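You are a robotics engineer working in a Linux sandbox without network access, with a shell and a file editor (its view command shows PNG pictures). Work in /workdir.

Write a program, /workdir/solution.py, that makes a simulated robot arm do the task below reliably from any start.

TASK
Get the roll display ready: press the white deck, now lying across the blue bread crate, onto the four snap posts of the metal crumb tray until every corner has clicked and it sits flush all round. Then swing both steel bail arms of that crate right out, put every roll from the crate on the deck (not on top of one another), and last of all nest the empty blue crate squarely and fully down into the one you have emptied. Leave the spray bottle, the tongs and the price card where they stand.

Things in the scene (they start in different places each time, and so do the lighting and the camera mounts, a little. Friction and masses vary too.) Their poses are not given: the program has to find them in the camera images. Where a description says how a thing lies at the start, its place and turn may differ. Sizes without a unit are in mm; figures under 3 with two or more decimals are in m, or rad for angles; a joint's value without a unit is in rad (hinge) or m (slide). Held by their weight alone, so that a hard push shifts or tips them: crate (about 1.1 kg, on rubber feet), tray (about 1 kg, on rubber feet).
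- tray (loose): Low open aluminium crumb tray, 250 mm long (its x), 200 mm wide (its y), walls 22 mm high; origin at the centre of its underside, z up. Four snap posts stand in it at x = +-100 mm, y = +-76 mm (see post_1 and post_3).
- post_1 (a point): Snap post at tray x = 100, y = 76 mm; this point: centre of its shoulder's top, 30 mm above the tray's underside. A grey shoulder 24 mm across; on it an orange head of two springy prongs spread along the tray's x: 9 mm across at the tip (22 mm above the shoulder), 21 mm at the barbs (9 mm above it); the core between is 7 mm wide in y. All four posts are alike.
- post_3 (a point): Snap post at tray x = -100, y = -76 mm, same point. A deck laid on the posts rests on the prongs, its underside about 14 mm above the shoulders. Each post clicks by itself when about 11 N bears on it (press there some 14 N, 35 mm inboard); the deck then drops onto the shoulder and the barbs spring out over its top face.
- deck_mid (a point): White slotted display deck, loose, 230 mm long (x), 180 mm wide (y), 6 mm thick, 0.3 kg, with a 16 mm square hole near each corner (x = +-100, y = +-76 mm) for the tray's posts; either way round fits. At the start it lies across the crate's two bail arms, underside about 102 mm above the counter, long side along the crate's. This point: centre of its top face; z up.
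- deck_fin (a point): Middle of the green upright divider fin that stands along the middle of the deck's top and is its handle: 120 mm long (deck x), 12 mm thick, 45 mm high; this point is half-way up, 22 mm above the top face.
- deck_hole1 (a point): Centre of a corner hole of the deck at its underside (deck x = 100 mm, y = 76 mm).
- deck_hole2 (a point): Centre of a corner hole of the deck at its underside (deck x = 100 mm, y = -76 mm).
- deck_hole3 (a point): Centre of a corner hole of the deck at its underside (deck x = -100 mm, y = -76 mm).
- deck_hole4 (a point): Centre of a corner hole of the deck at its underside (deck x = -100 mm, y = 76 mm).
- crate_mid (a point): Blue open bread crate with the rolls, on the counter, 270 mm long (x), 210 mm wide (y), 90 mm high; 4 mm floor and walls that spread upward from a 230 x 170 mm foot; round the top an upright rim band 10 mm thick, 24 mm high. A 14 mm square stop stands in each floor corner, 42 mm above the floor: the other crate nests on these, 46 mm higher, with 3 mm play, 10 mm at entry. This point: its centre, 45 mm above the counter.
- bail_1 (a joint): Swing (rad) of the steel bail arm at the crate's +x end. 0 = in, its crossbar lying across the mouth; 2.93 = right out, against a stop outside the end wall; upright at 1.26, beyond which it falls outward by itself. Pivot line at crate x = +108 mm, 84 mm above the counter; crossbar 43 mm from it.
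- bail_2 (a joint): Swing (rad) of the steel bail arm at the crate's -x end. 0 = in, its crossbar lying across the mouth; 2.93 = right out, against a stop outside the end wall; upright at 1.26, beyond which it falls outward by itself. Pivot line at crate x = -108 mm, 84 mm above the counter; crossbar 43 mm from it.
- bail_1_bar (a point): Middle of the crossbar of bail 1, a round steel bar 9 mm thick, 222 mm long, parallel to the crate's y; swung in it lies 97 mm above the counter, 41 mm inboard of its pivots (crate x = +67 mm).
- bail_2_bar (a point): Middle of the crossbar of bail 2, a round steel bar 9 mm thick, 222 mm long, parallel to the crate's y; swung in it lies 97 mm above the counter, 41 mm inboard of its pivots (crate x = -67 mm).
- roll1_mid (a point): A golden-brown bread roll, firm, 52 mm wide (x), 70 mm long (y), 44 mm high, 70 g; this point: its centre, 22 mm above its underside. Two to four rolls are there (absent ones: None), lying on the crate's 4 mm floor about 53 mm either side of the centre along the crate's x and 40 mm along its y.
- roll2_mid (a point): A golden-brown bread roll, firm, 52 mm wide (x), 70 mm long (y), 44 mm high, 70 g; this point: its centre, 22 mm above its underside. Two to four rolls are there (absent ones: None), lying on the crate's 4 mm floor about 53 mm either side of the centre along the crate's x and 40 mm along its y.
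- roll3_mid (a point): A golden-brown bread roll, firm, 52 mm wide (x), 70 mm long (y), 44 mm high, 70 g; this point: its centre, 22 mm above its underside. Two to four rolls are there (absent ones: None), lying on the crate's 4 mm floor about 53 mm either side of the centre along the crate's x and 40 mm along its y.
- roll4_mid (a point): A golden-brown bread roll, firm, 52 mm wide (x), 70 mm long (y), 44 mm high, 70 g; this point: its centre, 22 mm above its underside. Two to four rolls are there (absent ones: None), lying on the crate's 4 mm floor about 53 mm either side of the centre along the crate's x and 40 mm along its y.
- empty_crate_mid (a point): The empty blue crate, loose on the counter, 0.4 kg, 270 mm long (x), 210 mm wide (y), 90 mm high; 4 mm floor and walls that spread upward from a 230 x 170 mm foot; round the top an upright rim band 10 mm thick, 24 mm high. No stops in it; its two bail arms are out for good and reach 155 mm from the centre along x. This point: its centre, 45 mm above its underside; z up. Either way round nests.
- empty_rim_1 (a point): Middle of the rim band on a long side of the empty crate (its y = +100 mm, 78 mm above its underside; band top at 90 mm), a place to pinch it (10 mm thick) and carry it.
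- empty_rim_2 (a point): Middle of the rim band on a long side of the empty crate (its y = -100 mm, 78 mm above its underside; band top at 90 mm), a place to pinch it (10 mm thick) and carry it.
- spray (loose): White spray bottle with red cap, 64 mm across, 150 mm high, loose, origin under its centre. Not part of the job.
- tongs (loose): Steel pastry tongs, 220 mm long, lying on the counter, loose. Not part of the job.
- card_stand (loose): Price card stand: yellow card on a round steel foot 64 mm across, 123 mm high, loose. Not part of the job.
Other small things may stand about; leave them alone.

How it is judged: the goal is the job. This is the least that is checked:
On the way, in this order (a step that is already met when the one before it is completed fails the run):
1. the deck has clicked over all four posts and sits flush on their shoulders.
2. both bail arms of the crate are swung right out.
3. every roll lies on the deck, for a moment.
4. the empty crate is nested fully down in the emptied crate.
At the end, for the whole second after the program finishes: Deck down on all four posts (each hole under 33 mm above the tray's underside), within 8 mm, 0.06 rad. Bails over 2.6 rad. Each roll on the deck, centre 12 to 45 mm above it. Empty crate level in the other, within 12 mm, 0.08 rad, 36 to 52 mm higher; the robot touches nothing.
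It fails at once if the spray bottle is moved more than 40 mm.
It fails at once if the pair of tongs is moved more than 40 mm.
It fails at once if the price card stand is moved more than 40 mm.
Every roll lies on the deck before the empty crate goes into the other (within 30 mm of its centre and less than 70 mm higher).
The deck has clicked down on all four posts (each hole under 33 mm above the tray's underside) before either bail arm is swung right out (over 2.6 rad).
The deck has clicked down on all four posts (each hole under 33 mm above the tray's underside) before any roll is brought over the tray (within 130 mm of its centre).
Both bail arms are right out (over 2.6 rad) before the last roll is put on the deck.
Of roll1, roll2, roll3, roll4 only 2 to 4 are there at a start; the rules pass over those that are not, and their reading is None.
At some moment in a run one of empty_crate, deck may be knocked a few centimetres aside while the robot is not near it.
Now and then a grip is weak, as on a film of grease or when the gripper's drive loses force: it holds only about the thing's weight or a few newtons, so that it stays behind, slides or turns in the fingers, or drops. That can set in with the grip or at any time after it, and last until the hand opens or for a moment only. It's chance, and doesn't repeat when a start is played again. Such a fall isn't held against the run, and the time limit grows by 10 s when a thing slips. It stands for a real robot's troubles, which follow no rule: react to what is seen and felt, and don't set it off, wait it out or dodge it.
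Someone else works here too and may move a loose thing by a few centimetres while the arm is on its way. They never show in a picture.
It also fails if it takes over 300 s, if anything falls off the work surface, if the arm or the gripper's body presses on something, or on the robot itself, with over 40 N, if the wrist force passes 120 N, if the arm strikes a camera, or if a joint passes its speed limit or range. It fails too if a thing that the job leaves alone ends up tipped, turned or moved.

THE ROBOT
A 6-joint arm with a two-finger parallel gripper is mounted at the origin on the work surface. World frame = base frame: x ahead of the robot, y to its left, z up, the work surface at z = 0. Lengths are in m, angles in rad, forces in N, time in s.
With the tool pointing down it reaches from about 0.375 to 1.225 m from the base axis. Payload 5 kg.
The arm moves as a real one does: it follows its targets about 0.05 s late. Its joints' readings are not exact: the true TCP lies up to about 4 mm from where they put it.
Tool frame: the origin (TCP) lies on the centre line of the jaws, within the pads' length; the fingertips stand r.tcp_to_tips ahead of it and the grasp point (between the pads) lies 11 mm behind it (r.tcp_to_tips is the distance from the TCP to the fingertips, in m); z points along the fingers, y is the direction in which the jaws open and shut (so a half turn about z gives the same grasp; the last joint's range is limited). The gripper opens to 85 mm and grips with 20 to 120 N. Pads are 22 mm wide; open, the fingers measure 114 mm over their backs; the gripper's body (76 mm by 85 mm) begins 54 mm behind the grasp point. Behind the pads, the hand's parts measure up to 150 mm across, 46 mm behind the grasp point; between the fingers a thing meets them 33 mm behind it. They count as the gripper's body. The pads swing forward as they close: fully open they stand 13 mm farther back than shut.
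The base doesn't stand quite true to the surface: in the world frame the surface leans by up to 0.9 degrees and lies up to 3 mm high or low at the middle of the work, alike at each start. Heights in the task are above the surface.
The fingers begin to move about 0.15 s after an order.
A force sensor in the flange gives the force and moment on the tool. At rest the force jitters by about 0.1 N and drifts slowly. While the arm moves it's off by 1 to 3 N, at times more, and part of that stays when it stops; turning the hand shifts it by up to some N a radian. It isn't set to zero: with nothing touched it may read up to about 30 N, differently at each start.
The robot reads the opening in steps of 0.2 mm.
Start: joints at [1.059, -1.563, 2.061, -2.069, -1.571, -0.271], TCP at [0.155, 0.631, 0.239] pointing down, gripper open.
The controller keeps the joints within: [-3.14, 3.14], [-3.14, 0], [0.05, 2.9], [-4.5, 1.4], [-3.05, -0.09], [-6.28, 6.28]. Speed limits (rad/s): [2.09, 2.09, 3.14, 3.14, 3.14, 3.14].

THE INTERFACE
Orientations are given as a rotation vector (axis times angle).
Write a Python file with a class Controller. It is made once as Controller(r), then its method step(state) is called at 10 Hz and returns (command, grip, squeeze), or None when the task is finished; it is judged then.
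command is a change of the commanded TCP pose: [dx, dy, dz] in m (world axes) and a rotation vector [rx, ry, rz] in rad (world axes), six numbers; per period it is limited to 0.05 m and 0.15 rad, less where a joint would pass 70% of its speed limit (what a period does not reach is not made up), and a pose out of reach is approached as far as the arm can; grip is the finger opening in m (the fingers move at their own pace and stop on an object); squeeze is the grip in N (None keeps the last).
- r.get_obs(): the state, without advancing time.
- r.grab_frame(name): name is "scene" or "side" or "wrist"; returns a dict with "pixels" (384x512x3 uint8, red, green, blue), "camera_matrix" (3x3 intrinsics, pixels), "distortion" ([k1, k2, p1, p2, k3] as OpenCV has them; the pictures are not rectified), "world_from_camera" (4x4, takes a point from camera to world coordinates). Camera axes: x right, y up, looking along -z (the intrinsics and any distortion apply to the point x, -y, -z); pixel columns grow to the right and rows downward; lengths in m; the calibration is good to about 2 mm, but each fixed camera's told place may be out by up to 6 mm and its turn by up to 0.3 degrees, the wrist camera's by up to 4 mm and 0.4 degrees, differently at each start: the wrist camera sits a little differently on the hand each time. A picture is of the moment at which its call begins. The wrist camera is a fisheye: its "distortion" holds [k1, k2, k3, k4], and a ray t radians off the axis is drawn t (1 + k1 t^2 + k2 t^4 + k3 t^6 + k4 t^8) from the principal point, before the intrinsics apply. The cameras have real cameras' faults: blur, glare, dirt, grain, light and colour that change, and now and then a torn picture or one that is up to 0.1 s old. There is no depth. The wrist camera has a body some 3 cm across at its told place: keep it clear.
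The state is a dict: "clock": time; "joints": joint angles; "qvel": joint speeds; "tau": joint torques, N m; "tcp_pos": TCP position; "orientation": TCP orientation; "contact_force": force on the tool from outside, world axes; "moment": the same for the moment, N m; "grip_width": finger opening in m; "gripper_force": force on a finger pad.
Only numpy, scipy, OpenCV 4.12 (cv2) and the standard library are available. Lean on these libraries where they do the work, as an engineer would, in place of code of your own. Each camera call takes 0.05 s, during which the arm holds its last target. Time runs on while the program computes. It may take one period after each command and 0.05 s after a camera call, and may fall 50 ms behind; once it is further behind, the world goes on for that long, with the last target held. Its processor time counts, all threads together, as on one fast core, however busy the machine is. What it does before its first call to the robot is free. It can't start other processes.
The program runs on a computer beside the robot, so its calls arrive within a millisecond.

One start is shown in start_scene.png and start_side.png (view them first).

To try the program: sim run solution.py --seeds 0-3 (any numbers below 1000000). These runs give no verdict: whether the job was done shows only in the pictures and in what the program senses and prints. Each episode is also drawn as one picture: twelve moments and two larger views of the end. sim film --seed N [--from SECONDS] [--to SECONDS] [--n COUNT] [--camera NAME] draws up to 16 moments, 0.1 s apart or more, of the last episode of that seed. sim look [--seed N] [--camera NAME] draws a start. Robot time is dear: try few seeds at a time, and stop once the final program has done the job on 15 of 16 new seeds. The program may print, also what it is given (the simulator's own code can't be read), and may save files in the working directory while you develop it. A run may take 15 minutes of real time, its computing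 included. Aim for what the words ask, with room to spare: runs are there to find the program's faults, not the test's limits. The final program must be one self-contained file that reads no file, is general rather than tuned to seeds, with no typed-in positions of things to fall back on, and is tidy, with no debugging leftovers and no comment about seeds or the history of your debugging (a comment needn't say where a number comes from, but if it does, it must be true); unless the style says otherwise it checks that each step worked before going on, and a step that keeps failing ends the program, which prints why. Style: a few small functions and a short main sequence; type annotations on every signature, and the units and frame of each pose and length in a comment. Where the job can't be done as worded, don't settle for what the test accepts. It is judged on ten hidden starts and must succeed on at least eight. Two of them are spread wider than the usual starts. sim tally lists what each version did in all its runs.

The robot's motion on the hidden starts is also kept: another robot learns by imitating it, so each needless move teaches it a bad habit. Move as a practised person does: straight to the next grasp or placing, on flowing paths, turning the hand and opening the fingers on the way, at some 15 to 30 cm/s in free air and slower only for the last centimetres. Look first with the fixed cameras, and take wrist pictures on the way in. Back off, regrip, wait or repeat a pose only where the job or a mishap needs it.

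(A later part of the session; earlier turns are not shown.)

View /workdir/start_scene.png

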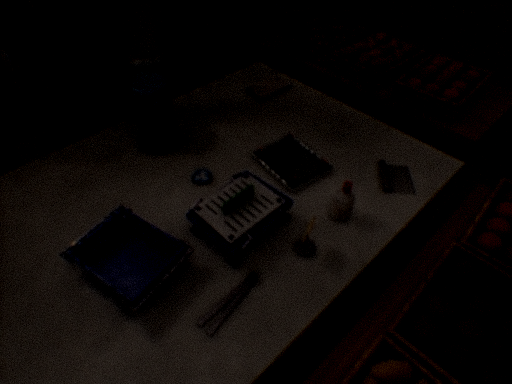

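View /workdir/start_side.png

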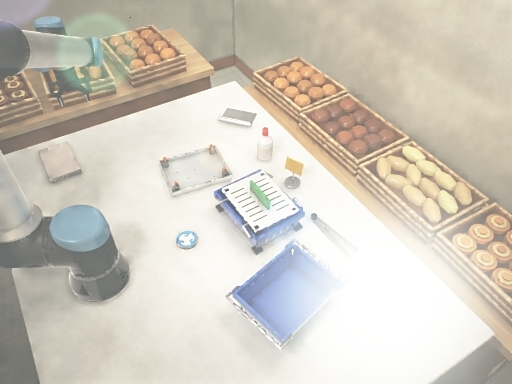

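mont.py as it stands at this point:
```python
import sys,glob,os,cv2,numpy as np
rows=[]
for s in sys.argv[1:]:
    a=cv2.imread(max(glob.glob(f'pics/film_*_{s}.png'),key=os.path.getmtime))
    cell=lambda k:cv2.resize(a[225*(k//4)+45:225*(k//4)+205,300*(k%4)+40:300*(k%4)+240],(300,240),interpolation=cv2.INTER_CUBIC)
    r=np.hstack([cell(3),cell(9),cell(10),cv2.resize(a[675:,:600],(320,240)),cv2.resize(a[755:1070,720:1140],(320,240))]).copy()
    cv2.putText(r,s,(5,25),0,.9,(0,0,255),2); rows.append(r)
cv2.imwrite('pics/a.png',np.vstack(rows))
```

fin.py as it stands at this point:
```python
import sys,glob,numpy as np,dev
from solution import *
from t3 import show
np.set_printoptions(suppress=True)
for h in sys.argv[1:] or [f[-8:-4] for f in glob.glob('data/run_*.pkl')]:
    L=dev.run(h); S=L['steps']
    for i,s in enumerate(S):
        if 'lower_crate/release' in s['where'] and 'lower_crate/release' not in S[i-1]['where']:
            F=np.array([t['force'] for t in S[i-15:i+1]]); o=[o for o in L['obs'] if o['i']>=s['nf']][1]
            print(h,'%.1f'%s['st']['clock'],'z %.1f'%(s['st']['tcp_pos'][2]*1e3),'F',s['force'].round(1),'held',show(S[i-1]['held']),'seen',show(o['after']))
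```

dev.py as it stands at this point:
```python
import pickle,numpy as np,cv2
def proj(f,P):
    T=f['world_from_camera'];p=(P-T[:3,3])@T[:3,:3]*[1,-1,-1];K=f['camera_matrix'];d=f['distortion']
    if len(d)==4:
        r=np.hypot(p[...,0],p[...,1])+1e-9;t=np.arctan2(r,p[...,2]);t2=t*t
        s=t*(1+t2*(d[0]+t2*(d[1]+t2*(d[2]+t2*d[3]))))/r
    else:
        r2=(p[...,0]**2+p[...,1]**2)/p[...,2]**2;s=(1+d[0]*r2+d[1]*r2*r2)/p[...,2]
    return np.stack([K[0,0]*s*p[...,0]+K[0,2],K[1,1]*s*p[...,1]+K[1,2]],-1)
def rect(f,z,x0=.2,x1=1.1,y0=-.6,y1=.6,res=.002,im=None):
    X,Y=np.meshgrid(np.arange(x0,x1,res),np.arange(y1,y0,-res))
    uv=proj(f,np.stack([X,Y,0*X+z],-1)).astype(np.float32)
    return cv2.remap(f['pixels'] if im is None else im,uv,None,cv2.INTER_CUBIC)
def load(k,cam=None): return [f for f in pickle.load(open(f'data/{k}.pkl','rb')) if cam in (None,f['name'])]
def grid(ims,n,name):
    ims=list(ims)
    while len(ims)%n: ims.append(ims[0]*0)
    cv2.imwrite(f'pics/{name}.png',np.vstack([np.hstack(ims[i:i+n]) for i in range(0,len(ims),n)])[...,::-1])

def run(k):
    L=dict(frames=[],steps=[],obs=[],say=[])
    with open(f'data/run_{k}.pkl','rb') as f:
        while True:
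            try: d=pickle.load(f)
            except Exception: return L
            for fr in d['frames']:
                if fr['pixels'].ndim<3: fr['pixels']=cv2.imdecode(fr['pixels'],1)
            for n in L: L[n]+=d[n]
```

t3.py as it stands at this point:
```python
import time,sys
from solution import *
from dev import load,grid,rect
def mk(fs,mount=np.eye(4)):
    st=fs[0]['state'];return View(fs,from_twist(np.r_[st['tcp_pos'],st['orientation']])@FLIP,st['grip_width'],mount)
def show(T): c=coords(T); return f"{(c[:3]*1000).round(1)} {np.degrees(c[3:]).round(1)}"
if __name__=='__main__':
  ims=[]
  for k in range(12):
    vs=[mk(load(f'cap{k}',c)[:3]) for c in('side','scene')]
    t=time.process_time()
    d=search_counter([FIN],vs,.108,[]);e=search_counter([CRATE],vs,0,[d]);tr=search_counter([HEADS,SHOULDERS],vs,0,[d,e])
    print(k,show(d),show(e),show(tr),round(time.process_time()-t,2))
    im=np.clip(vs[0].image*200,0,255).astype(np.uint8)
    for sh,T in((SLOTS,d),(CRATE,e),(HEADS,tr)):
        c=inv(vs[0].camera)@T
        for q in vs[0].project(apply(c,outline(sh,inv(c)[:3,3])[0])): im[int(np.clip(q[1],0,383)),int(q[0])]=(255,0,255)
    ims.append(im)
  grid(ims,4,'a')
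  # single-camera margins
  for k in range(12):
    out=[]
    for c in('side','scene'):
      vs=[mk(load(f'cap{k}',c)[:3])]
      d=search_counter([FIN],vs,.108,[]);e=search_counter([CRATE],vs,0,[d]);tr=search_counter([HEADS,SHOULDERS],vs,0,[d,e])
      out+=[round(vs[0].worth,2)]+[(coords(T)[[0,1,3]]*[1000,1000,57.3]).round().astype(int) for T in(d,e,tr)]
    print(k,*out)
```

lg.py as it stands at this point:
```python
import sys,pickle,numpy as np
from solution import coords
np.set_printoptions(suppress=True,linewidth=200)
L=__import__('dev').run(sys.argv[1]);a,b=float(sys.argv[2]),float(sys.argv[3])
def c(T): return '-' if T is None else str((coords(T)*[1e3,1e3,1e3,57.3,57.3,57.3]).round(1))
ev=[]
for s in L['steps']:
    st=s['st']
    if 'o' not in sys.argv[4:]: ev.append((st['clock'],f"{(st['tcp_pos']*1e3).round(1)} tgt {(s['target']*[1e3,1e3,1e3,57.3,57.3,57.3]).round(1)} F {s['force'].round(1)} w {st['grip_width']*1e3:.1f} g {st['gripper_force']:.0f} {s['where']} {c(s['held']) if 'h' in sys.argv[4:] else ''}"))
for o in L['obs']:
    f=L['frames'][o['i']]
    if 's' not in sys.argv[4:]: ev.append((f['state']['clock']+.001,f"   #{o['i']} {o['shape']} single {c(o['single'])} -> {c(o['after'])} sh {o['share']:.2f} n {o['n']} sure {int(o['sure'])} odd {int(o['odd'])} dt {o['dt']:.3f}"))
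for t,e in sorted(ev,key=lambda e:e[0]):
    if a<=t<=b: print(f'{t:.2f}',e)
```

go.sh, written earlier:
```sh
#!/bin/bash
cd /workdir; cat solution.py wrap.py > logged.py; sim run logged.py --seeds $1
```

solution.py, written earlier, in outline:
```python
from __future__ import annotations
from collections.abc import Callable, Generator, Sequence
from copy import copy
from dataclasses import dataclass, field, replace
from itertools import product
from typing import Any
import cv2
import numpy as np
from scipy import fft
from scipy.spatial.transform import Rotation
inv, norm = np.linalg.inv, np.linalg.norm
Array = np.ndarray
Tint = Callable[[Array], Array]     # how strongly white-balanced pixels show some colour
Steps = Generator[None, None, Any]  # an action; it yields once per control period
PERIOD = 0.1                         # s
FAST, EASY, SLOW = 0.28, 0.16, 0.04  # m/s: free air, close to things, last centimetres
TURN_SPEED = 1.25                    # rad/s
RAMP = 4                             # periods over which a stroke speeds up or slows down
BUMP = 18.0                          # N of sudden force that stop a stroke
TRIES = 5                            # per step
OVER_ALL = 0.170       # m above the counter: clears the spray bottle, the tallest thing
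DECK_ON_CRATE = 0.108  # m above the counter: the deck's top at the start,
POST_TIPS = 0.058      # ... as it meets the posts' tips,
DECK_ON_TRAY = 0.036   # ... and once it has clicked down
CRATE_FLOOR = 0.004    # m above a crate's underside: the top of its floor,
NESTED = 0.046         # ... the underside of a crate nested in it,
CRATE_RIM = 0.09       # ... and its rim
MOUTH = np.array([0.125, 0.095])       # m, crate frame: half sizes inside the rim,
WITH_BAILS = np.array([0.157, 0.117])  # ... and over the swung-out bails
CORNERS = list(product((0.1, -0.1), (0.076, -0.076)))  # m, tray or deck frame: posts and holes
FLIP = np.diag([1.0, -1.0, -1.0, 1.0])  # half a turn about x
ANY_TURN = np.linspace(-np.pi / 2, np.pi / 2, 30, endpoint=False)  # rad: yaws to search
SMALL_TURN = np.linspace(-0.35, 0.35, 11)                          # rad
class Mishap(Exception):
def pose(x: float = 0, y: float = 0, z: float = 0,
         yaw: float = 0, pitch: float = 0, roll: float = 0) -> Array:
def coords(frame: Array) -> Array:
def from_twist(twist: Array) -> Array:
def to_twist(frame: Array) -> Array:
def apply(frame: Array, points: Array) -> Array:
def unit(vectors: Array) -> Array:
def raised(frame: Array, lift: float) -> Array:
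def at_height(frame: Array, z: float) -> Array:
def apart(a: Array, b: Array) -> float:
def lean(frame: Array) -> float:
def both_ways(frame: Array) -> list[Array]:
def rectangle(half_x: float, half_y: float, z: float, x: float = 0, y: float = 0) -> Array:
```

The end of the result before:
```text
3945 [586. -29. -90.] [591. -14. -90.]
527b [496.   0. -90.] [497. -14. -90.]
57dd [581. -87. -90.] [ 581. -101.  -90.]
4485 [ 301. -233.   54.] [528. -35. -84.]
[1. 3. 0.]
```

```bash
cd /workdir && md5sum solution.py && sim run solution.py --seeds 405,500-507 | grep -v drawn; python3 mont.py 500 501 502 503 504 505 506 507 405
```

View /workdir/pics/a.png

```text
5e1a26506d3794038d09317fb0957296  solution.py
seed 405: ran (62.68 s, 0.78 s of it while the program computed)
  peaks (forces smoothed over 0.04 s; joint_speed as a share of its limit): {'wrist_N': 54.51, 'joint_speed': 0.53}; upsets: ['deck knocked at 61.1 s']
seed 500: ran (69.78 s, 1.33 s of it while the program computed)
  peaks (forces smoothed over 0.04 s; joint_speed as a share of its limit): {'wrist_N': 55.14, 'joint_speed': 0.51}; upsets: ['tray was moved 22 mm at 10.0 s']
  printed:
    11.7 s, trying to fit the deck: the deck sits on the posts' tips
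seed 501: ran (55.54 s, 2.29 s of it while the program computed)
  peaks (forces smoothed over 0.04 s; joint_speed as a share of its limit): {'wrist_N': 55.66, 'joint_speed': 0.53}; upsets: ['deck knocked at 14.8 s']
seed 502: ran (63.28 s, 1.98 s of it while the program computed)
  peaks (forces smoothed over 0.04 s; joint_speed as a share of its limit): {'wrist_N': 53.22, 'joint_speed': 0.51}; upsets: ['tray was moved 20 mm at 9.6 s', 'empty_crate knocked at 53.7 s']
seed 503: ran (65.87 s, 1.02 s of it while the program computed)
  peaks (forces smoothed over 0.04 s; joint_speed as a share of its limit): {'wrist_N': 54.17, 'joint_speed': 0.54}; upsets: ['deck knocked at 53.9 s']
seed 504: ran (54.43 s, 1.52 s of it while the program computed)
  peaks (forces smoothed over 0.04 s; joint_speed as a share of its limit): {'wrist_N': 69.15, 'joint_speed': 0.55}; upsets: ['empty_crate knocked at 52.9 s']
seed 505: ran (78.23 s, 2.13 s of it while the program computed)
  peaks (forces smoothed over 0.04 s; joint_speed as a share of its limit): {'wrist_N': 53.96, 'joint_speed': 0.57}; upsets: ['deck knocked at 26.0 s']
  printed:
    58.2 s, trying to nest the empty crate: it slipped out of the fingers
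    64.6 s, trying to nest the empty crate: it slipped out of the fingers
seed 506: ran (90.46 s, 1.81 s of it while the program computed)
  peaks (forces smoothed over 0.04 s; joint_speed as a share of its limit): {'wrist_N': 103.49, 'joint_speed': 0.56}; upsets: ['tray was moved 34 mm at 9.4 s', 'deck knocked at 34.0 s']
  printed:
    11.2 s, trying to fit the deck: the deck sits on the posts' tips
    59.7 s, trying to nest the empty crate: the crate is not squarely down
    67.0 s, trying to nest the empty crate: the crate is not squarely down
    74.2 s, trying to nest the empty crate: the crate is not squarely down
    81.6 s, trying to nest the empty crate: the crate is not squarely down
    88.7 s, trying to nest the empty crate: the crate is not squarely down
    Stopping: could not nest the empty crate in 5 tries
seed 507: ran (60.27 s, 1.17 s of it while the program computed)
  peaks (forces smoothed over 0.04 s; joint_speed as a share of its limit): {'wrist_N': 55.15, 'joint_speed': 0.55}; upsets: ['deck knocked at 16.8 s']
9 run
```

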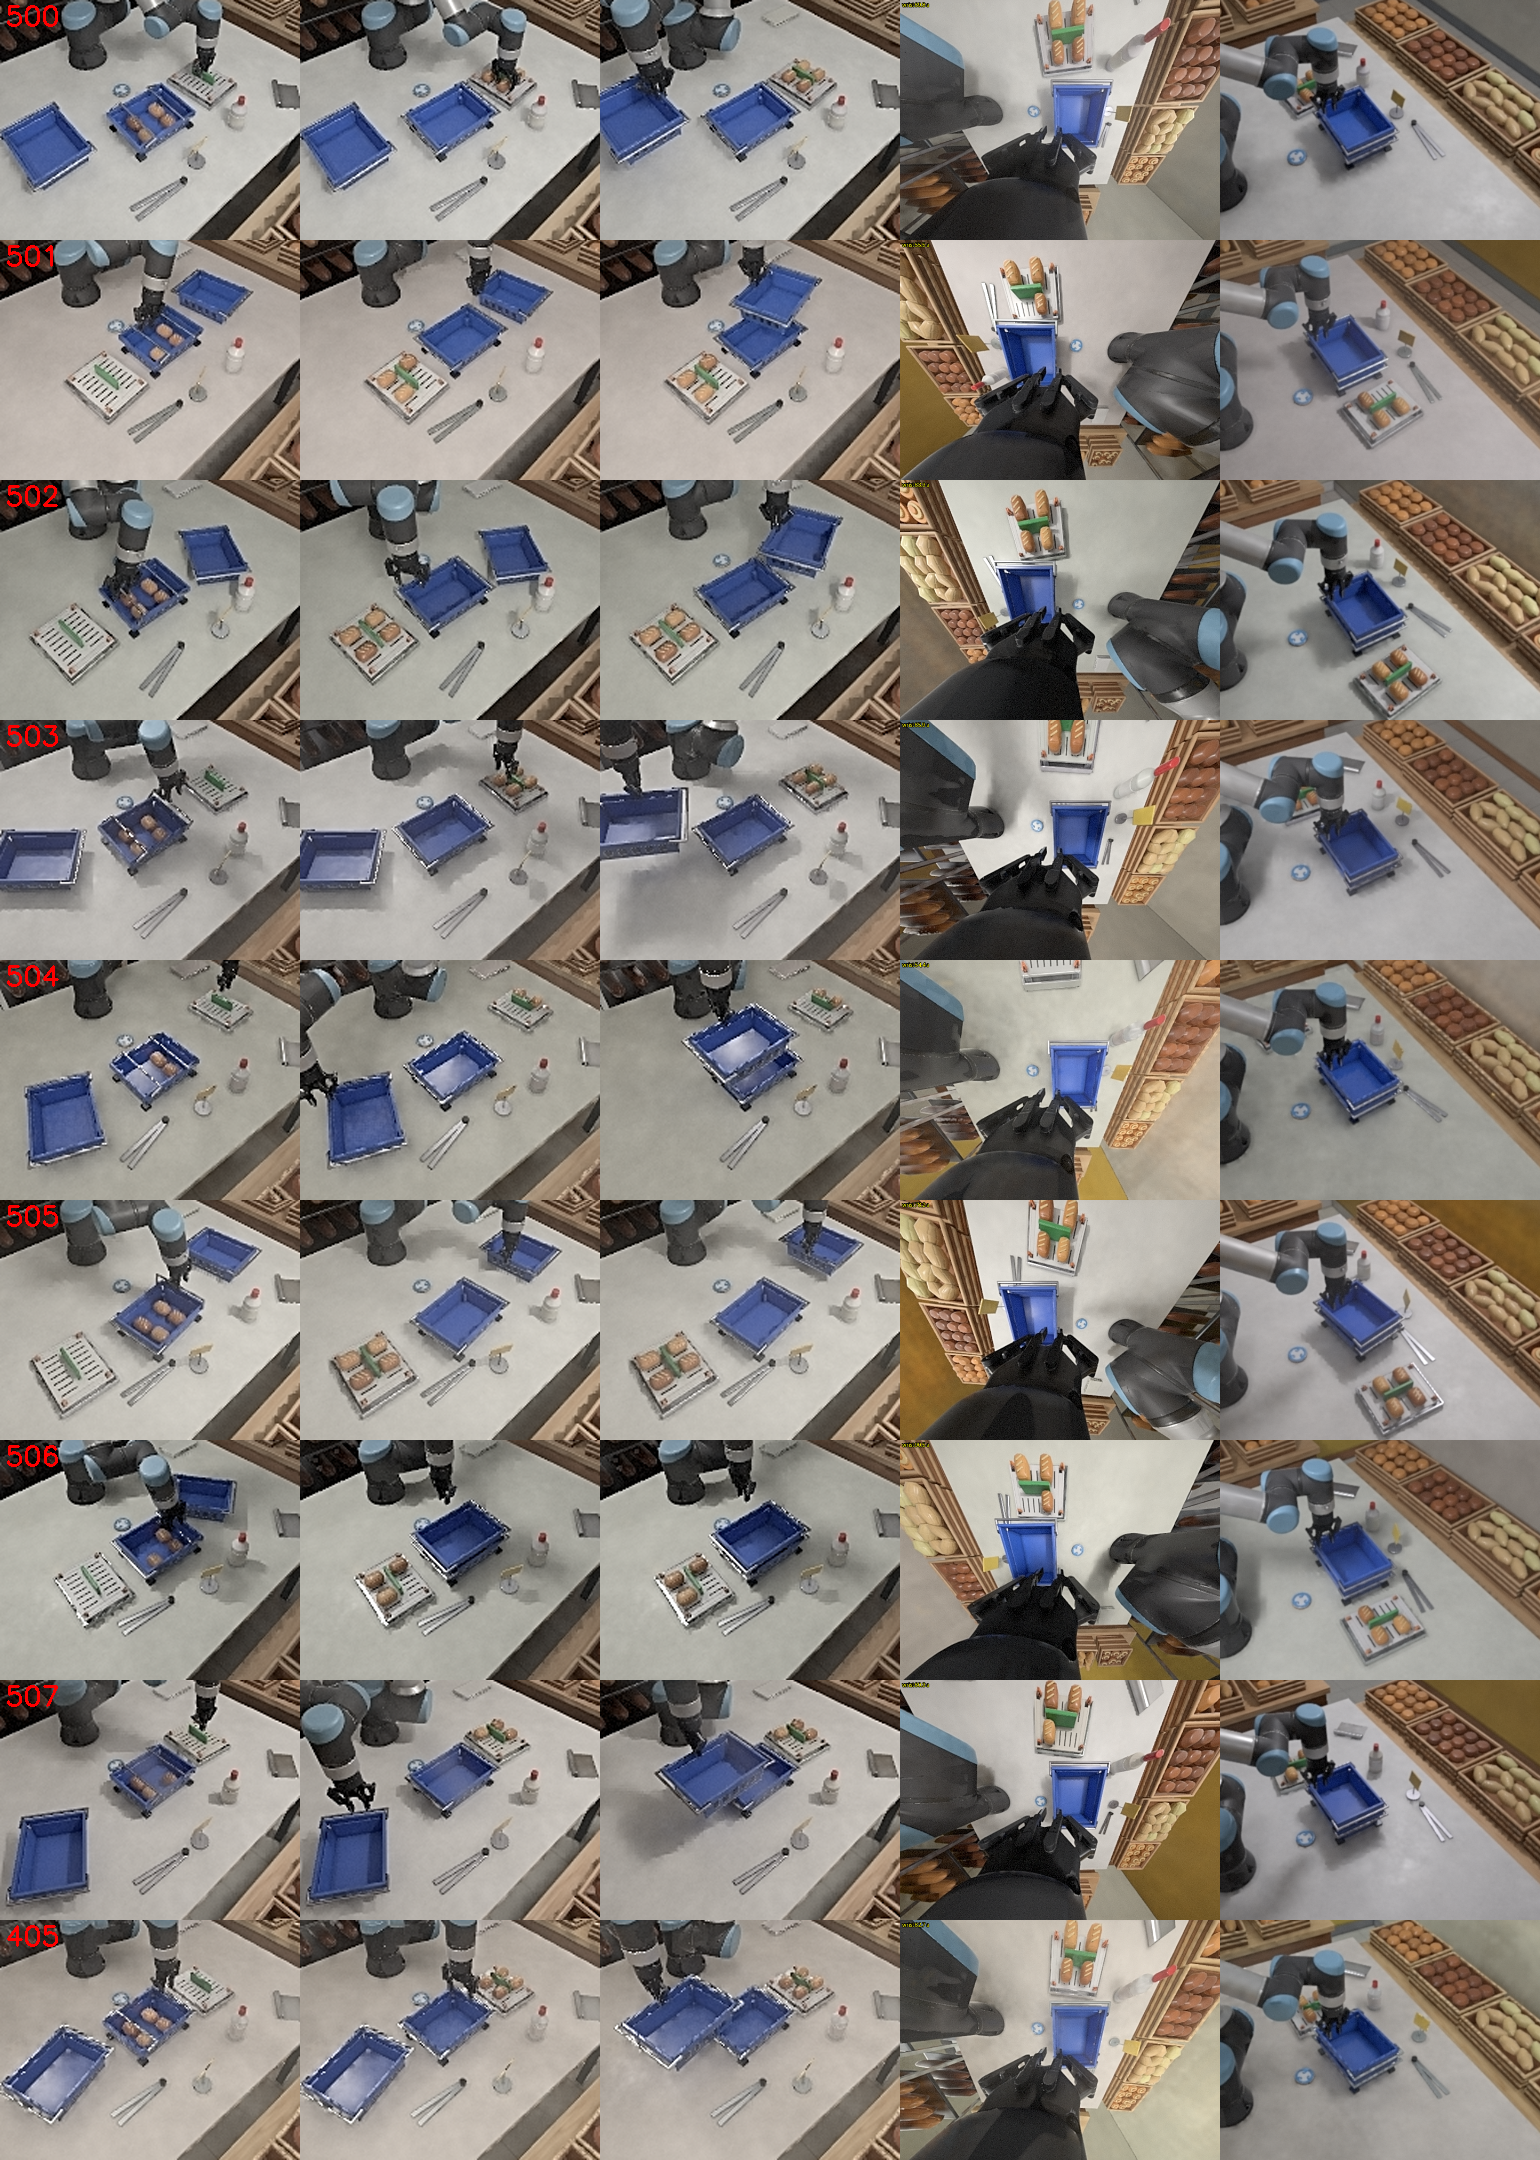

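```bash
cd /workdir && rm -f data/run_*; ./go.sh 505,506 | grep -v "drawn"; python3 fin.py; for f in data/run_*; do h=${f:9:4}; echo == $h; python3 - $h <<'E'
import dev,sys,numpy as np
from solution import *
from t3 import show
np.set_printoptions(suppress=True)
L=dev.run(sys.argv[1]); S=L['steps']
t=[s['st']['clock'] for s in S if 'crate_is_empty' in s['where']][-1]; print('check ends',t)
print([show(o['after']) for o in L['obs'] if o['shape']=='crate' and abs(L['frames'][o['i']]['state']['clock']-t)<.25][-1], 'tray',show([o['after'] for o in L['obs'] if o['shape']=='tray'][-1]))
E
done
```

```text
seed 505: ran (64.93 s, 1.03 s of it while the program computed)
  peaks (forces smoothed over 0.04 s; joint_speed as a share of its limit): {'wrist_N': 54.78, 'joint_speed': 0.56}; upsets: ['deck knocked at 29.8 s']
  printed:
    log 5b1b
    mount [-2.76 -1.14  0.56  0.09 -0.25  0.16]
seed 506: ran (100.72 s, 0.92 s of it while the program computed)
  peaks (forces smoothed over 0.04 s; joint_speed as a share of its limit): {'wrist_N': 84.1, 'joint_speed': 0.56}; upsets: ['tray was moved 34 mm at 8.3 s', 'deck knocked at 34.0 s']
  printed:
    log fe8d
    10.1 s, trying to fit the deck: the deck sits on the posts' tips
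    35.8 s, trying to move a roll: it slipped out of the fingers
    69.2 s, trying to nest the empty crate: the crate is not squarely down
    76.5 s, trying to nest the empty crate: the crate is not squarely down
    84.0 s, trying to nest the empty crate: the crate is not squarely down
    92.0 s, trying to nest the empty crate: the crate is not squarely down
    99.0 s, trying to nest the empty crate: the crate is not squarely down
    Stopping: could not nest the empty crate in 5 tries
    mount [ 1.28  0.26  1.57 -0.   -0.24  0.18]
2 run
fe8d 68.0 z 123.7 F [-23.8   4.   55.4] held [ -2.1 101.6 -76. ] [-179.7   -2.3    0.7] seen [536.3  19.9  50.4] [86.8 -3.   0.5]
fe8d 74.9 z 136.5 F [-34.9  11.1  84.9] held [ -0.   99.6 -76.4] [180.  -0.   0.] seen [543.3   8.3  60.6] [87.4  0.1 -0.2]
fe8d 82.4 z 124.2 F [-9.   2.4 33.7] held [ -0. 100. -76.] [-180.   -0.    0.] seen [542.6   2.8  48.9] [84.8  2.2 -0.5]
fe8d 90.7 z 122.9 F [-26.6   2.2  58. ] held [ -0.   99.7 -76.3] [180.  -0.   0.] seen [541.2  10.3  50.8] [87.5 -0.1 -0.8]
fe8d 97.8 z 125.7 F [-25.8  -1.9  55.9] held [ -0.1  99.7 -76.4] [180.  -0.   0.] seen [540.3   9.8  51.7] [87.4  0.  -0.5]
5b1b 62.4 z 121.7 F [-5.   2.8 26.2] held [  1.7 101.7 -76.2] [-0.4  0.4 -0. ] seen [591.7 -27.5  43.8] [-81.5  -0.5  -0.4]
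== 5b1b
check ends 53.3833
[581.  -28.3   1.2] [-81.1   0.1  -0. ] tray [ 539.4 -385.     3.7] [-2.4 -0.  -0. ]
== fe8d
check ends 59.1167
[542.4   8.3  -3.1] [87.3 -0.  -0.1] tray [ 498.  -291.2    4. ] [-4.7 -0.3  0. ]
```

```bash
cd /workdir && python3 lg.py fe8d 62.5 77 h | ./sq | cut -c1-200 | awk '/#/||NR%3==0'; python3 lg.py fe8d 0 60 o | ./sq | grep crate | cut -c1-150 | awk 'NR%3==0'; python3 lg.py fe8d 9 20 o | ./sq | grep "tray\|deck" | tail -5 | cut -c1-150; python3 lg.py 5b1b 60 65 | ./sq | cut -c1-170 | awk '/#/||NR%3==0'
```

```text
62.77 [399.7 410. 79.8] tgt [399.8 410.1 78.9 -145.8 0. 0.2] F [0.6 -2.3 0.4] w 36.1 g 0 /pinch/grip -
63.07 [400. 410.2 79.1] tgt [399.8 410.1 78.9 -145.8 0. 0.2] F [0.9 -1.3 4. ] w 8.0 g 98 /pinch/grip -
63.27 #131 crate [534.7 11.7 3.2 87.2 -0.1 -0.3] -> [534.7 11.7 3.2 87.2 -0.1 -0.3] sh 0.84 n 72 sure 0 odd 0
63.52 #132 crate [533.5 10. 3.4 87.8 -0.1 -0.3] -> [534.2 10.3 3.3 87.5 -0.1 -0.3] sh 0.86 n 68 sure 1 odd 0
63.77 #133 crate [532.7 9.2 3.6 88.5 -0.1 -0.3] -> [533.8 8.9 3.5 88. -0.1 -0.2] sh 0.97 n 61 sure 1 odd 0
64.02 #134 crate - -> [533.8 8.9 3.5 88. -0.1 -0.2] sh 0.00 n 0 sure 0 odd 0
64.17 #135 crate - -> [533.8 8.9 3.5 88. -0.1 -0.2] sh 0.00 n 0 sure 0 odd 0
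64.32 [400.8 396.4 242.9] tgt [403.4 371.2 253.9 -137. -1. 0.4] F [-0.6 -0.6 -3.6] w 8.0 g 98 /bring_crate/carry/move/run [-1.6 101.8 -76.5 -179.7 -1.4 0.5]
64.42 #136 crate - -> [533.8 8.9 3.5 88. -0.1 -0.2] sh 0.00 n 0 sure 0 odd 0
64.57 [404.8 357. 253.1] tgt [408.5 319.3 251. -125.3 -2.4 0.6] F [-1.1 -1.4 -3.3] w 8.0 g 98 /bring_crate/carry/move/run [-2.1 101.6 -76. -179.8 -2.3 0.7]
64.67 #137 crate - -> [533.8 8.9 3.5 88. -0.1 -0.2] sh 0.00 n 0 sure 0 odd 0
64.82 [410. 304.8 250.3] tgt [413.9 266.6 249.1 -113.5 -2.6 0.7] F [-0.3 -0.3 -2.6] w 8.0 g 98 /bring_crate/carry/move/run [-2.1 101.6 -76. -179.8 -2.3 0.7]
64.92 #138 crate - -> [533.8 8.9 3.5 88. -0.1 -0.2] sh 0.00 n 0 sure 0 odd 0
65.07 [415.3 251.9 248.4] tgt [419.3 213.5 247.5 -101.8 -2.4 0.8] F [-0. 1.1 -3.3] w 8.0 g 98 /bring_crate/carry/move/run [-2.1 101.6 -76. -179.8 -2.3 0.7]
65.17 #139 crate - -> [533.8 8.9 3.5 88. -0.1 -0.2] sh 0.00 n 0 sure 0 odd 0
65.32 [420.7 198.9 246.7] tgt [424.7 160.4 245.9 -94.4 -2.3 0.8] F [0.5 0.3 -3. ] w 8.0 g 98 /bring_crate/carry/move/run [-2.1 101.6 -76. -179.8 -2.3 0.7]
65.42 #140 crate - -> [533.8 8.9 3.5 88. -0.1 -0.2] sh 0.00 n 0 sure 0 odd 0
65.57 [426.1 145.9 245.2] tgt [430.2 107.3 244.3 -93. -2.3 0.8] F [1.8 1.4 -2.8] w 8.0 g 98 /bring_crate/carry/move/run [-2.1 101.6 -76. -179.8 -2.3 0.7]
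65.67 #141 crate - -> [533.8 8.9 3.5 88. -0.1 -0.2] sh 0.00 n 0 sure 0 odd 0
65.82 [431.5 92.9 243.5] tgt [435.6 54.3 242.7 -93. -2.3 0.8] F [-0.3 -0.2 -2.5] w 8.0 g 98 /bring_crate/carry/move/run [-2.1 101.6 -76. -179.8 -2.3 0.7]
66.22 [438.4 27. 234.3] tgt [439.7 14.5 219.9 -93. -2.3 0.8] F [-0.1 0.8 -2.3] w 8.0 g 98 /bring_crate/carry/move/run [-2.1 101.6 -76. -179.8 -2.3 0.7]
66.57 [439.6 14.5 197.4] tgt [439.8 14.5 180.3 -93. -2.3 0.8] F [-0.6 0.6 -2.9] w 8.0 g 98 /lower_crate/set_down/run [-2.1 101.6 -76. -179.8 -2.3 0.7]
66.92 [439.3 14.6 170.6] tgt [439.8 14.5 166.3 -93. -2.3 0.8] F [0. 0. 0.] w 8.0 g 98 /lower_crate/set_down/press [-2.1 101.6 -76. -179.8 -2.3 0.7]
67.22 [439.5 14.6 161.1] tgt [439.8 14.5 156.7 -93. -2.3 0.8] F [0.4 0.2 0.4] w 8.0 g 98 /lower_crate/set_down/press [-2.1 101.6 -76. -179.8 -2.3 0.7]
67.52 [439.6 14.5 150.1] tgt [439.8 14.5 141.5 -93. -2.3 0.8] F [0.5 0.3 0.8] w 8.0 g 98 /lower_crate/press [-2.1 101.6 -76. -179.8 -2.3 0.7]
67.82 [439.5 14.6 131.9] tgt [439.8 14.5 123.5 -93. -2.3 0.8] F [-0.1 0. 1.3] w 8.0 g 98 /lower_crate/press [-2.1 101.6 -76. -179.8 -2.3 0.7]
68.12 [440.6 13.8 124.1] tgt [440.2 13.8 123.7 -93. -2.3 0.8] F [-10.4 2.5 24.8] w 8.0 g 102 /lower_crate/release/grip -
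68.42 [440. 13.9 126.8] tgt [440.2 13.8 142.5 -93. -2.3 0.8] F [-0.3 1. 3.4] w 29.9 g 0 /lower_crate/release/move/run -
68.72 [440.1 13.9 174.4] tgt [440.2 13.8 205. -93. -2.3 0.8] F [0. 0.6 2.6] w 29.9 g 0 /run -
69.02 [440.5 13.8 221.3] tgt [440.2 13.8 223.7 -93. -2.3 0.8] F [0.6 0.1 2.9] w 29.9 g 0 /confirm -
69.02 #146 crate [536.5 19.8 50.5 86.8 -2.8 0.5] -> [536.5 19.8 50.4 86.8 -2.8 0.5] sh 0.85 n 81 sure 0 odd 0
69.17 #147 crate [536.2 20. 50. 86.7 -3.1 0.6] -> [536.3 19.9 50.4 86.8 -3. 0.5] sh 0.81 n 78 sure 1 odd 0
69.52 [440.3 13.8 224. ] tgt [440.3 13.8 224. -93. -2.4 0.9] F [0.1 0.4 3.8] w 41.8 g 0 back_off -
69.72 #148 crate [537.2 18.2 51.9 87.2 -0.3 -0.4] -> [536.3 19.9 50.4 86.8 -3. 0.5] sh 0.92 n 84 sure 0 odd 1
69.87 #149 crate [536.8 20. 49.7 86.7 -3. 0.4] -> [536.1 20.1 50.6 86.7 -3.1 0.6] sh 0.88 n 84 sure 1 odd 0
70.02 [438.5 14.8 237.7] tgt [437.5 15.5 241.9 -93.3 3.1 -0.6] F [0.7 0.2 2.8] w 36.1 g 0 /reach/move/run -
70.02 #150 crate [536.6 20.1 50. 86.8 -3.1 0.4] -> [536. 20.2 50.8 86.8 -3.2 0.5] sh 0.85 n 85 sure 1 odd 0
70.27 [437.8 15.4 239.3] tgt [437.3 16.1 229.2 -93.3 3.1 -0.5] F [-0.3 0.5 5. ] w 36.1 g 0 /reach/move/run -
70.27 #151 crate [536.7 18.3 52.5 87.2 -0.6 -0.3] -> [536. 20.2 50.8 86.8 -3.2 0.5] sh 0.82 n 83 sure 0 odd 1
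70.52 [437.3 16.3 225.3] tgt [437.1 16.9 214.8 -93.2 3.1 -0.5] F [-0.2 1. 4.6] w 36.1 g 0 /reach/move/run -
70.52 #152 crate [536.7 20. 50. 86.9 -2.7 0.1] -> [535.8 20.3 51.1 86.8 -3.1 0.5] sh 0.85 n 86 sure 1 odd 0
70.77 [437.1 17.1 210.9] tgt [436.8 17.7 200.4 -93.2 3.1 -0.4] F [0.5 0.7 3.8] w 36.1 g 0 /reach/move/run -
70.77 #153 crate [536.5 20.1 50.3 87. -2.8 0.2] -> [535.7 20.3 51.3 86.9 -3.1 0.3] sh 0.83 n 83 sure 1 odd 0
71.02 [436.7 17.9 196.5] tgt [436.6 18.5 185.8 -93.2 3.1 -0.4] F [0.1 0.4 3.7] w 36.1 g 0 /reach/move/run -
71.02 #154 crate [536.7 18.5 48.1 86.9 -1.9 0.2] -> [536. 20.1 50.7 86.8 -2.9 0.6] sh 0.90 n 84 sure 1 odd 0
71.27 [436.7 18.7 181.9] tgt [436.7 19.4 172.4 -93.2 3. -0.5] F [0. 0.3 4.5] w 36.1 g 0 /reach/move/run -
71.27 #155 crate [536.5 19.5 50.5 87. -2.4 0.3] -> [535.4 20.2 51.5 86.8 -2.8 0.7] sh 0.81 n 80 sure 1 odd 0
71.52 [436.7 19.7 169.5] tgt [436.5 20.2 162.6 -93.2 2.8 -0.7] F [0.1 0.5 4.3] w 36.1 g 0 /reach/move/run -
71.82 [436.5 20.6 156.4] tgt [436.4 20.8 150.6 -93.2 2.8 -0.7] F [0.4 0.4 4.3] w 36.1 g 0 /reach/move/run -
72.12 [436.4 21.2 144.4] tgt [436.3 21.5 138.6 -93.2 2.8 -0.7] F [0.5 0.4 4.6] w 36.1 g 0 /reach/move/run -
72.42 [436.2 21.7 132.9] tgt [436.2 21.9 129.6 -93.2 2.8 -0.7] F [-0.1 0.2 4.7] w 36.1 g 0 /reach/run -
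72.72 [436.2 22. 128.6] tgt [436.2 22. 128.6 -93.2 2.8 -0.7] F [0.2 0.6 3.9] w 30.1 g 0 /pinch/grip -
73.02 [436.5 21.9 128.9] tgt [436.2 22. 131.7 -93.2 2.8 -0.7] F [-0.9 1.2 9.8] w 7.6 g 98 /bring_crate/lift/move/run [-0. 99.6 -76.4 180. -0. 0. ]
73.12 #156 crate - -> [542.3 8.3 4.3 87.3 -0. -0.3] sh 0.00 n 0 sure 0 odd 0
73.27 [435.9 22.1 134.6] tgt [436.2 22. 146.9 -93.2 2.8 -0.7] F [0.8 0.3 -0.4] w 7.6 g 98 /bring_crate/lift/move/run [-0. 99.6 -76.4 180. -0. 0. ]
73.37 #157 crate - -> [542.3 8.3 4.3 87.3 -0. -0.3] sh 0.00 n 0 sure 0 odd 0
73.52 [435.6 22.2 152.9] tgt [437.8 19.7 166.7 -93.1 2.1 -0.5] F [-0.1 0.9 -0.6] w 7.6 g 98 /bring_crate/carry/move/run [-0. 99.6 -76.4 180. -0. 0. ]
73.87 [440. 16.2 171.8] tgt [442.5 12.9 171.1 -92.7 0. 0.1] F [0.2 0.8 0.8] w 7.6 g 98 /lower_crate/set_down/run [-0. 99.6 -76.4 180. -0. 0. ]
74.17 [442.2 13. 165.8] tgt [442.5 12.9 161.5 -92.7 0. 0.1] F [-0.5 -0.3 1.1] w 7.6 g 98 /lower_crate/set_down/press [-0. 99.6 -76.4 180. -0. 0. ]
74.47 [442.2 13. 156.2] tgt [442.5 12.9 149.1 -92.7 0. 0.1] F [0.4 0.9 0.8] w 7.6 g 98 /lower_crate/press [-0. 99.6 -76.4 180. -0. 0. ]
74.77 [442.3 13.3 139.6] tgt [442.2 13.5 133.3 -92.7 0. 0.1] F [-5.5 8. 13.5] w 7.6 g 100 /lower_crate/press [-0. 99.6 -76.4 180. -0. 0. ]
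75.07 [444. 12.7 137.2] tgt [443.4 12.9 136.5 -92.6 -0.1 0.3] F [-0.1 0.3 3.5] w 13.5 g 0 /lower_crate/release/grip -
75.37 [443.1 13. 149.2] tgt [443.4 12.9 174. -92.6 -0.1 0.3] F [0.6 -0.3 3.4] w 29.9 g 0 /lower_crate/release/move/run -
75.67 [443.7 12.8 209.5] tgt [443.4 12.9 230.2 -92.6 -0.1 0.3] F [0.1 -0.6 3.5] w 29.9 g 0 /run -
75.87 #159 crate - -> [543.3 8.3 60.6 87.4 0.1 -0.2] sh 0.00 n 0 sure 0 odd 0
76.02 #160 crate - -> [543.3 8.3 60.6 87.4 0.1 -0.2] sh 0.00 n 0 sure 0 odd 0
76.17 [443.4 12.9 236.5] tgt [443.4 12.9 236.5 -92.6 -0.1 0.3] F [-0.1 -0. 3.3] w 29.9 g 0 /confirm -
76.17 #161 crate - -> [543.3 8.3 60.6 87.4 0.1 -0.2] sh 0.00 n 0 sure 0 odd 0
76.32 #162 crate [539.6 4.3 62.1 88.5 4.5 -1.1] -> [539.6 4.3 62.1 88.5 4.5 -1.1] sh 0.93 n 85 sure 0 odd 0
76.47 #163 crate [538.3 5. 63.2 88.4 4.3 -0.6] -> [538.8 4.5 62.9 88.4 4.6 -0.7] sh 0.83 n 83 sure 1 odd 0
76.62 [443.4 12.9 236.5] tgt [443.4 12.9 236.5 -92.6 -0.1 0.3] F [-0.3 0.4 3.2] w 29.9 g 0 back_off/grip -
76.92 [443.4 12.9 236.5] tgt [441.7 15.4 241.6 -92.4 -1.2 0.4] F [-0.6 0.1 3.4] w 42.0 g 0 /reach/move/run -
17.67 #51 crate [533.5 9. 1.6 87.4 -0. -0.4] -> [533.5 9. 1.6 87.4 -0. -0.4] sh 0.86 n 116 sure 0 odd 0
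18.42 #54 crate [536.6 19.3 -3.5 87.3 0.1 -0.3] -> [534.1 11.7 1.1 87.5 0. -0.3] sh 0.95 n 98 sure 0 odd 1
20.97 #57 crate [535. 4.2 1.4 87.4 0. -0.3] -> [536.9 18.7 -3.1 87.3 0.2 -0.3] sh 0.84 n 81 sure 0 odd 1
21.68 #60 crate [535.6 5.1 -0.1 87.4 0. -0.2] -> [535.2 4.6 0.6 87.4 0. -0.2] sh 0.89 n 83 sure 1 odd 0
22.33 #63 crate [537.2 6.9 -1.9 87.4 -0.1 -0.4] -> [535.6 4.9 0.2 87.4 -0.1 -0.2] sh 0.96 n 96 sure 1 odd 0
58.67 #117 crate - -> [536. 5.5 4.3 87.3 -0. -0.3] sh 0.00 n 0 sure 0 odd 0
59.12 #120 crate [542.5 8.3 -3.3 87.4 -0. -0.1] -> [542.4 8.6 -3.3 87.4 -0.1 -0.2] sh 0.91 n 114 sure 1 odd 0
13.02 #42 tray [497.7 -290.8 4.6 -4.6 -0.4 -0. ] -> [498.1 -291. 4.1 -4.6 -0.3 0.1] sh 0.90 n 52 sure 1 odd 0
13.17 #43 tray [497.6 -291.6 3.8 -4.8 -0.4 -0. ] -> [498. -291. 4.1 -4.6 -0.3 0.1] sh 0.94 n 52 sure 1 odd 0
13.32 #44 tray [497.9 -291.6 3.5 -5. -0.4 -0. ] -> [498. -291.2 4. -4.7 -0.3 0. ] sh 1.00 n 52 sure 1 odd 0
17.17 #49 deck [496. -292.5 39.5 175.3 0.5 0. ] -> [496. -292.5 39.5 175.3 0.5 0. ] sh 0.97 n 133 sure 0 odd 0
17.32 #50 deck [495.9 -292.8 40.3 175.2 0.5 0.3] -> [495.9 -292.6 39.8 175.2 0.5 0.1] sh 0.91 n 137 sure 1 odd 0
60.33 [480.3 -39.7 230.5] tgt [480.3 -42.6 211.4 -80.7 -0.4 0. ] F [-0.4 -1.3 -3.7] w 8.0 g 161 /bring_crate/carry/move/run 
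60.73 [480.1 -42.6 190.8] tgt [480.3 -42.6 179. -80.7 -0.4 0. ] F [0.7 -0.3 -3.7] w 8.0 g 161 /lower_crate/set_down/run 
61.03 [479.9 -42.4 173.2] tgt [480.3 -42.6 169. -80.7 -0.4 0. ] F [-0.3 -0. -0.8] w 8.0 g 161 /lower_crate/set_down/press 
61.33 [479.9 -42.5 163.6] tgt [480.3 -42.6 159.4 -80.7 -0.4 0. ] F [-0.4 -0.2 0.2] w 8.0 g 161 /lower_crate/set_down/press 
61.63 [479.9 -42.5 149.8] tgt [480.3 -42.6 141.4 -80.7 -0.4 0. ] F [-0.3 -0. -0.1] w 8.0 g 161 /lower_crate/press 
61.93 [479.9 -42.5 131.7] tgt [480.3 -42.6 127.6 -80.7 -0.4 0. ] F [-0.7 -0. -0.5] w 8.0 g 162 /lower_crate/press 
62.23 [480.2 -42.6 124.7] tgt [480.4 -42.9 122.2 -80.7 -0.4 0. ] F [0.9 -4.5 2.8] w 8.0 g 143 /lower_crate/press 
62.53 [481.6 -43.4 122. ] tgt [480.9 -43.1 121.7 -80.7 -0.4 0.1] F [0.6 0.1 8.2] w 8.0 g 142 /lower_crate/release/grip 
62.83 [480.7 -43.1 124.9] tgt [480.9 -43.1 140.5 -80.7 -0.4 0.1] F [-0.8 -0.1 3.8] w 29.9 g 0 /lower_crate/release/move/run 
63.13 [480.8 -43.1 172.4] tgt [480.9 -43.1 203. -80.7 -0.4 0.1] F [-1.1 0.5 3.4] w 29.9 g 0 /run 
63.43 [481.1 -43.2 219.3] tgt [480.9 -43.1 221.7 -80.7 -0.4 0.1] F [0.4 -0.2 4.2] w 29.9 g 0 /confirm 
63.43 #124 crate [591.8 -27.5 43.6 -81.5 -0.4 -0.4] -> [591.8 -27.5 43.6 -81.5 -0.4 -0.4] sh 0.99 n 88 sure 0 odd 0
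63.58 #125 crate [591.9 -27.6 43.6 -81.5 -0.4 -0.3] -> [591.7 -27.5 43.8 -81.5 -0.5 -0.4] sh 0.99 n 89 sure 1 odd 0
```

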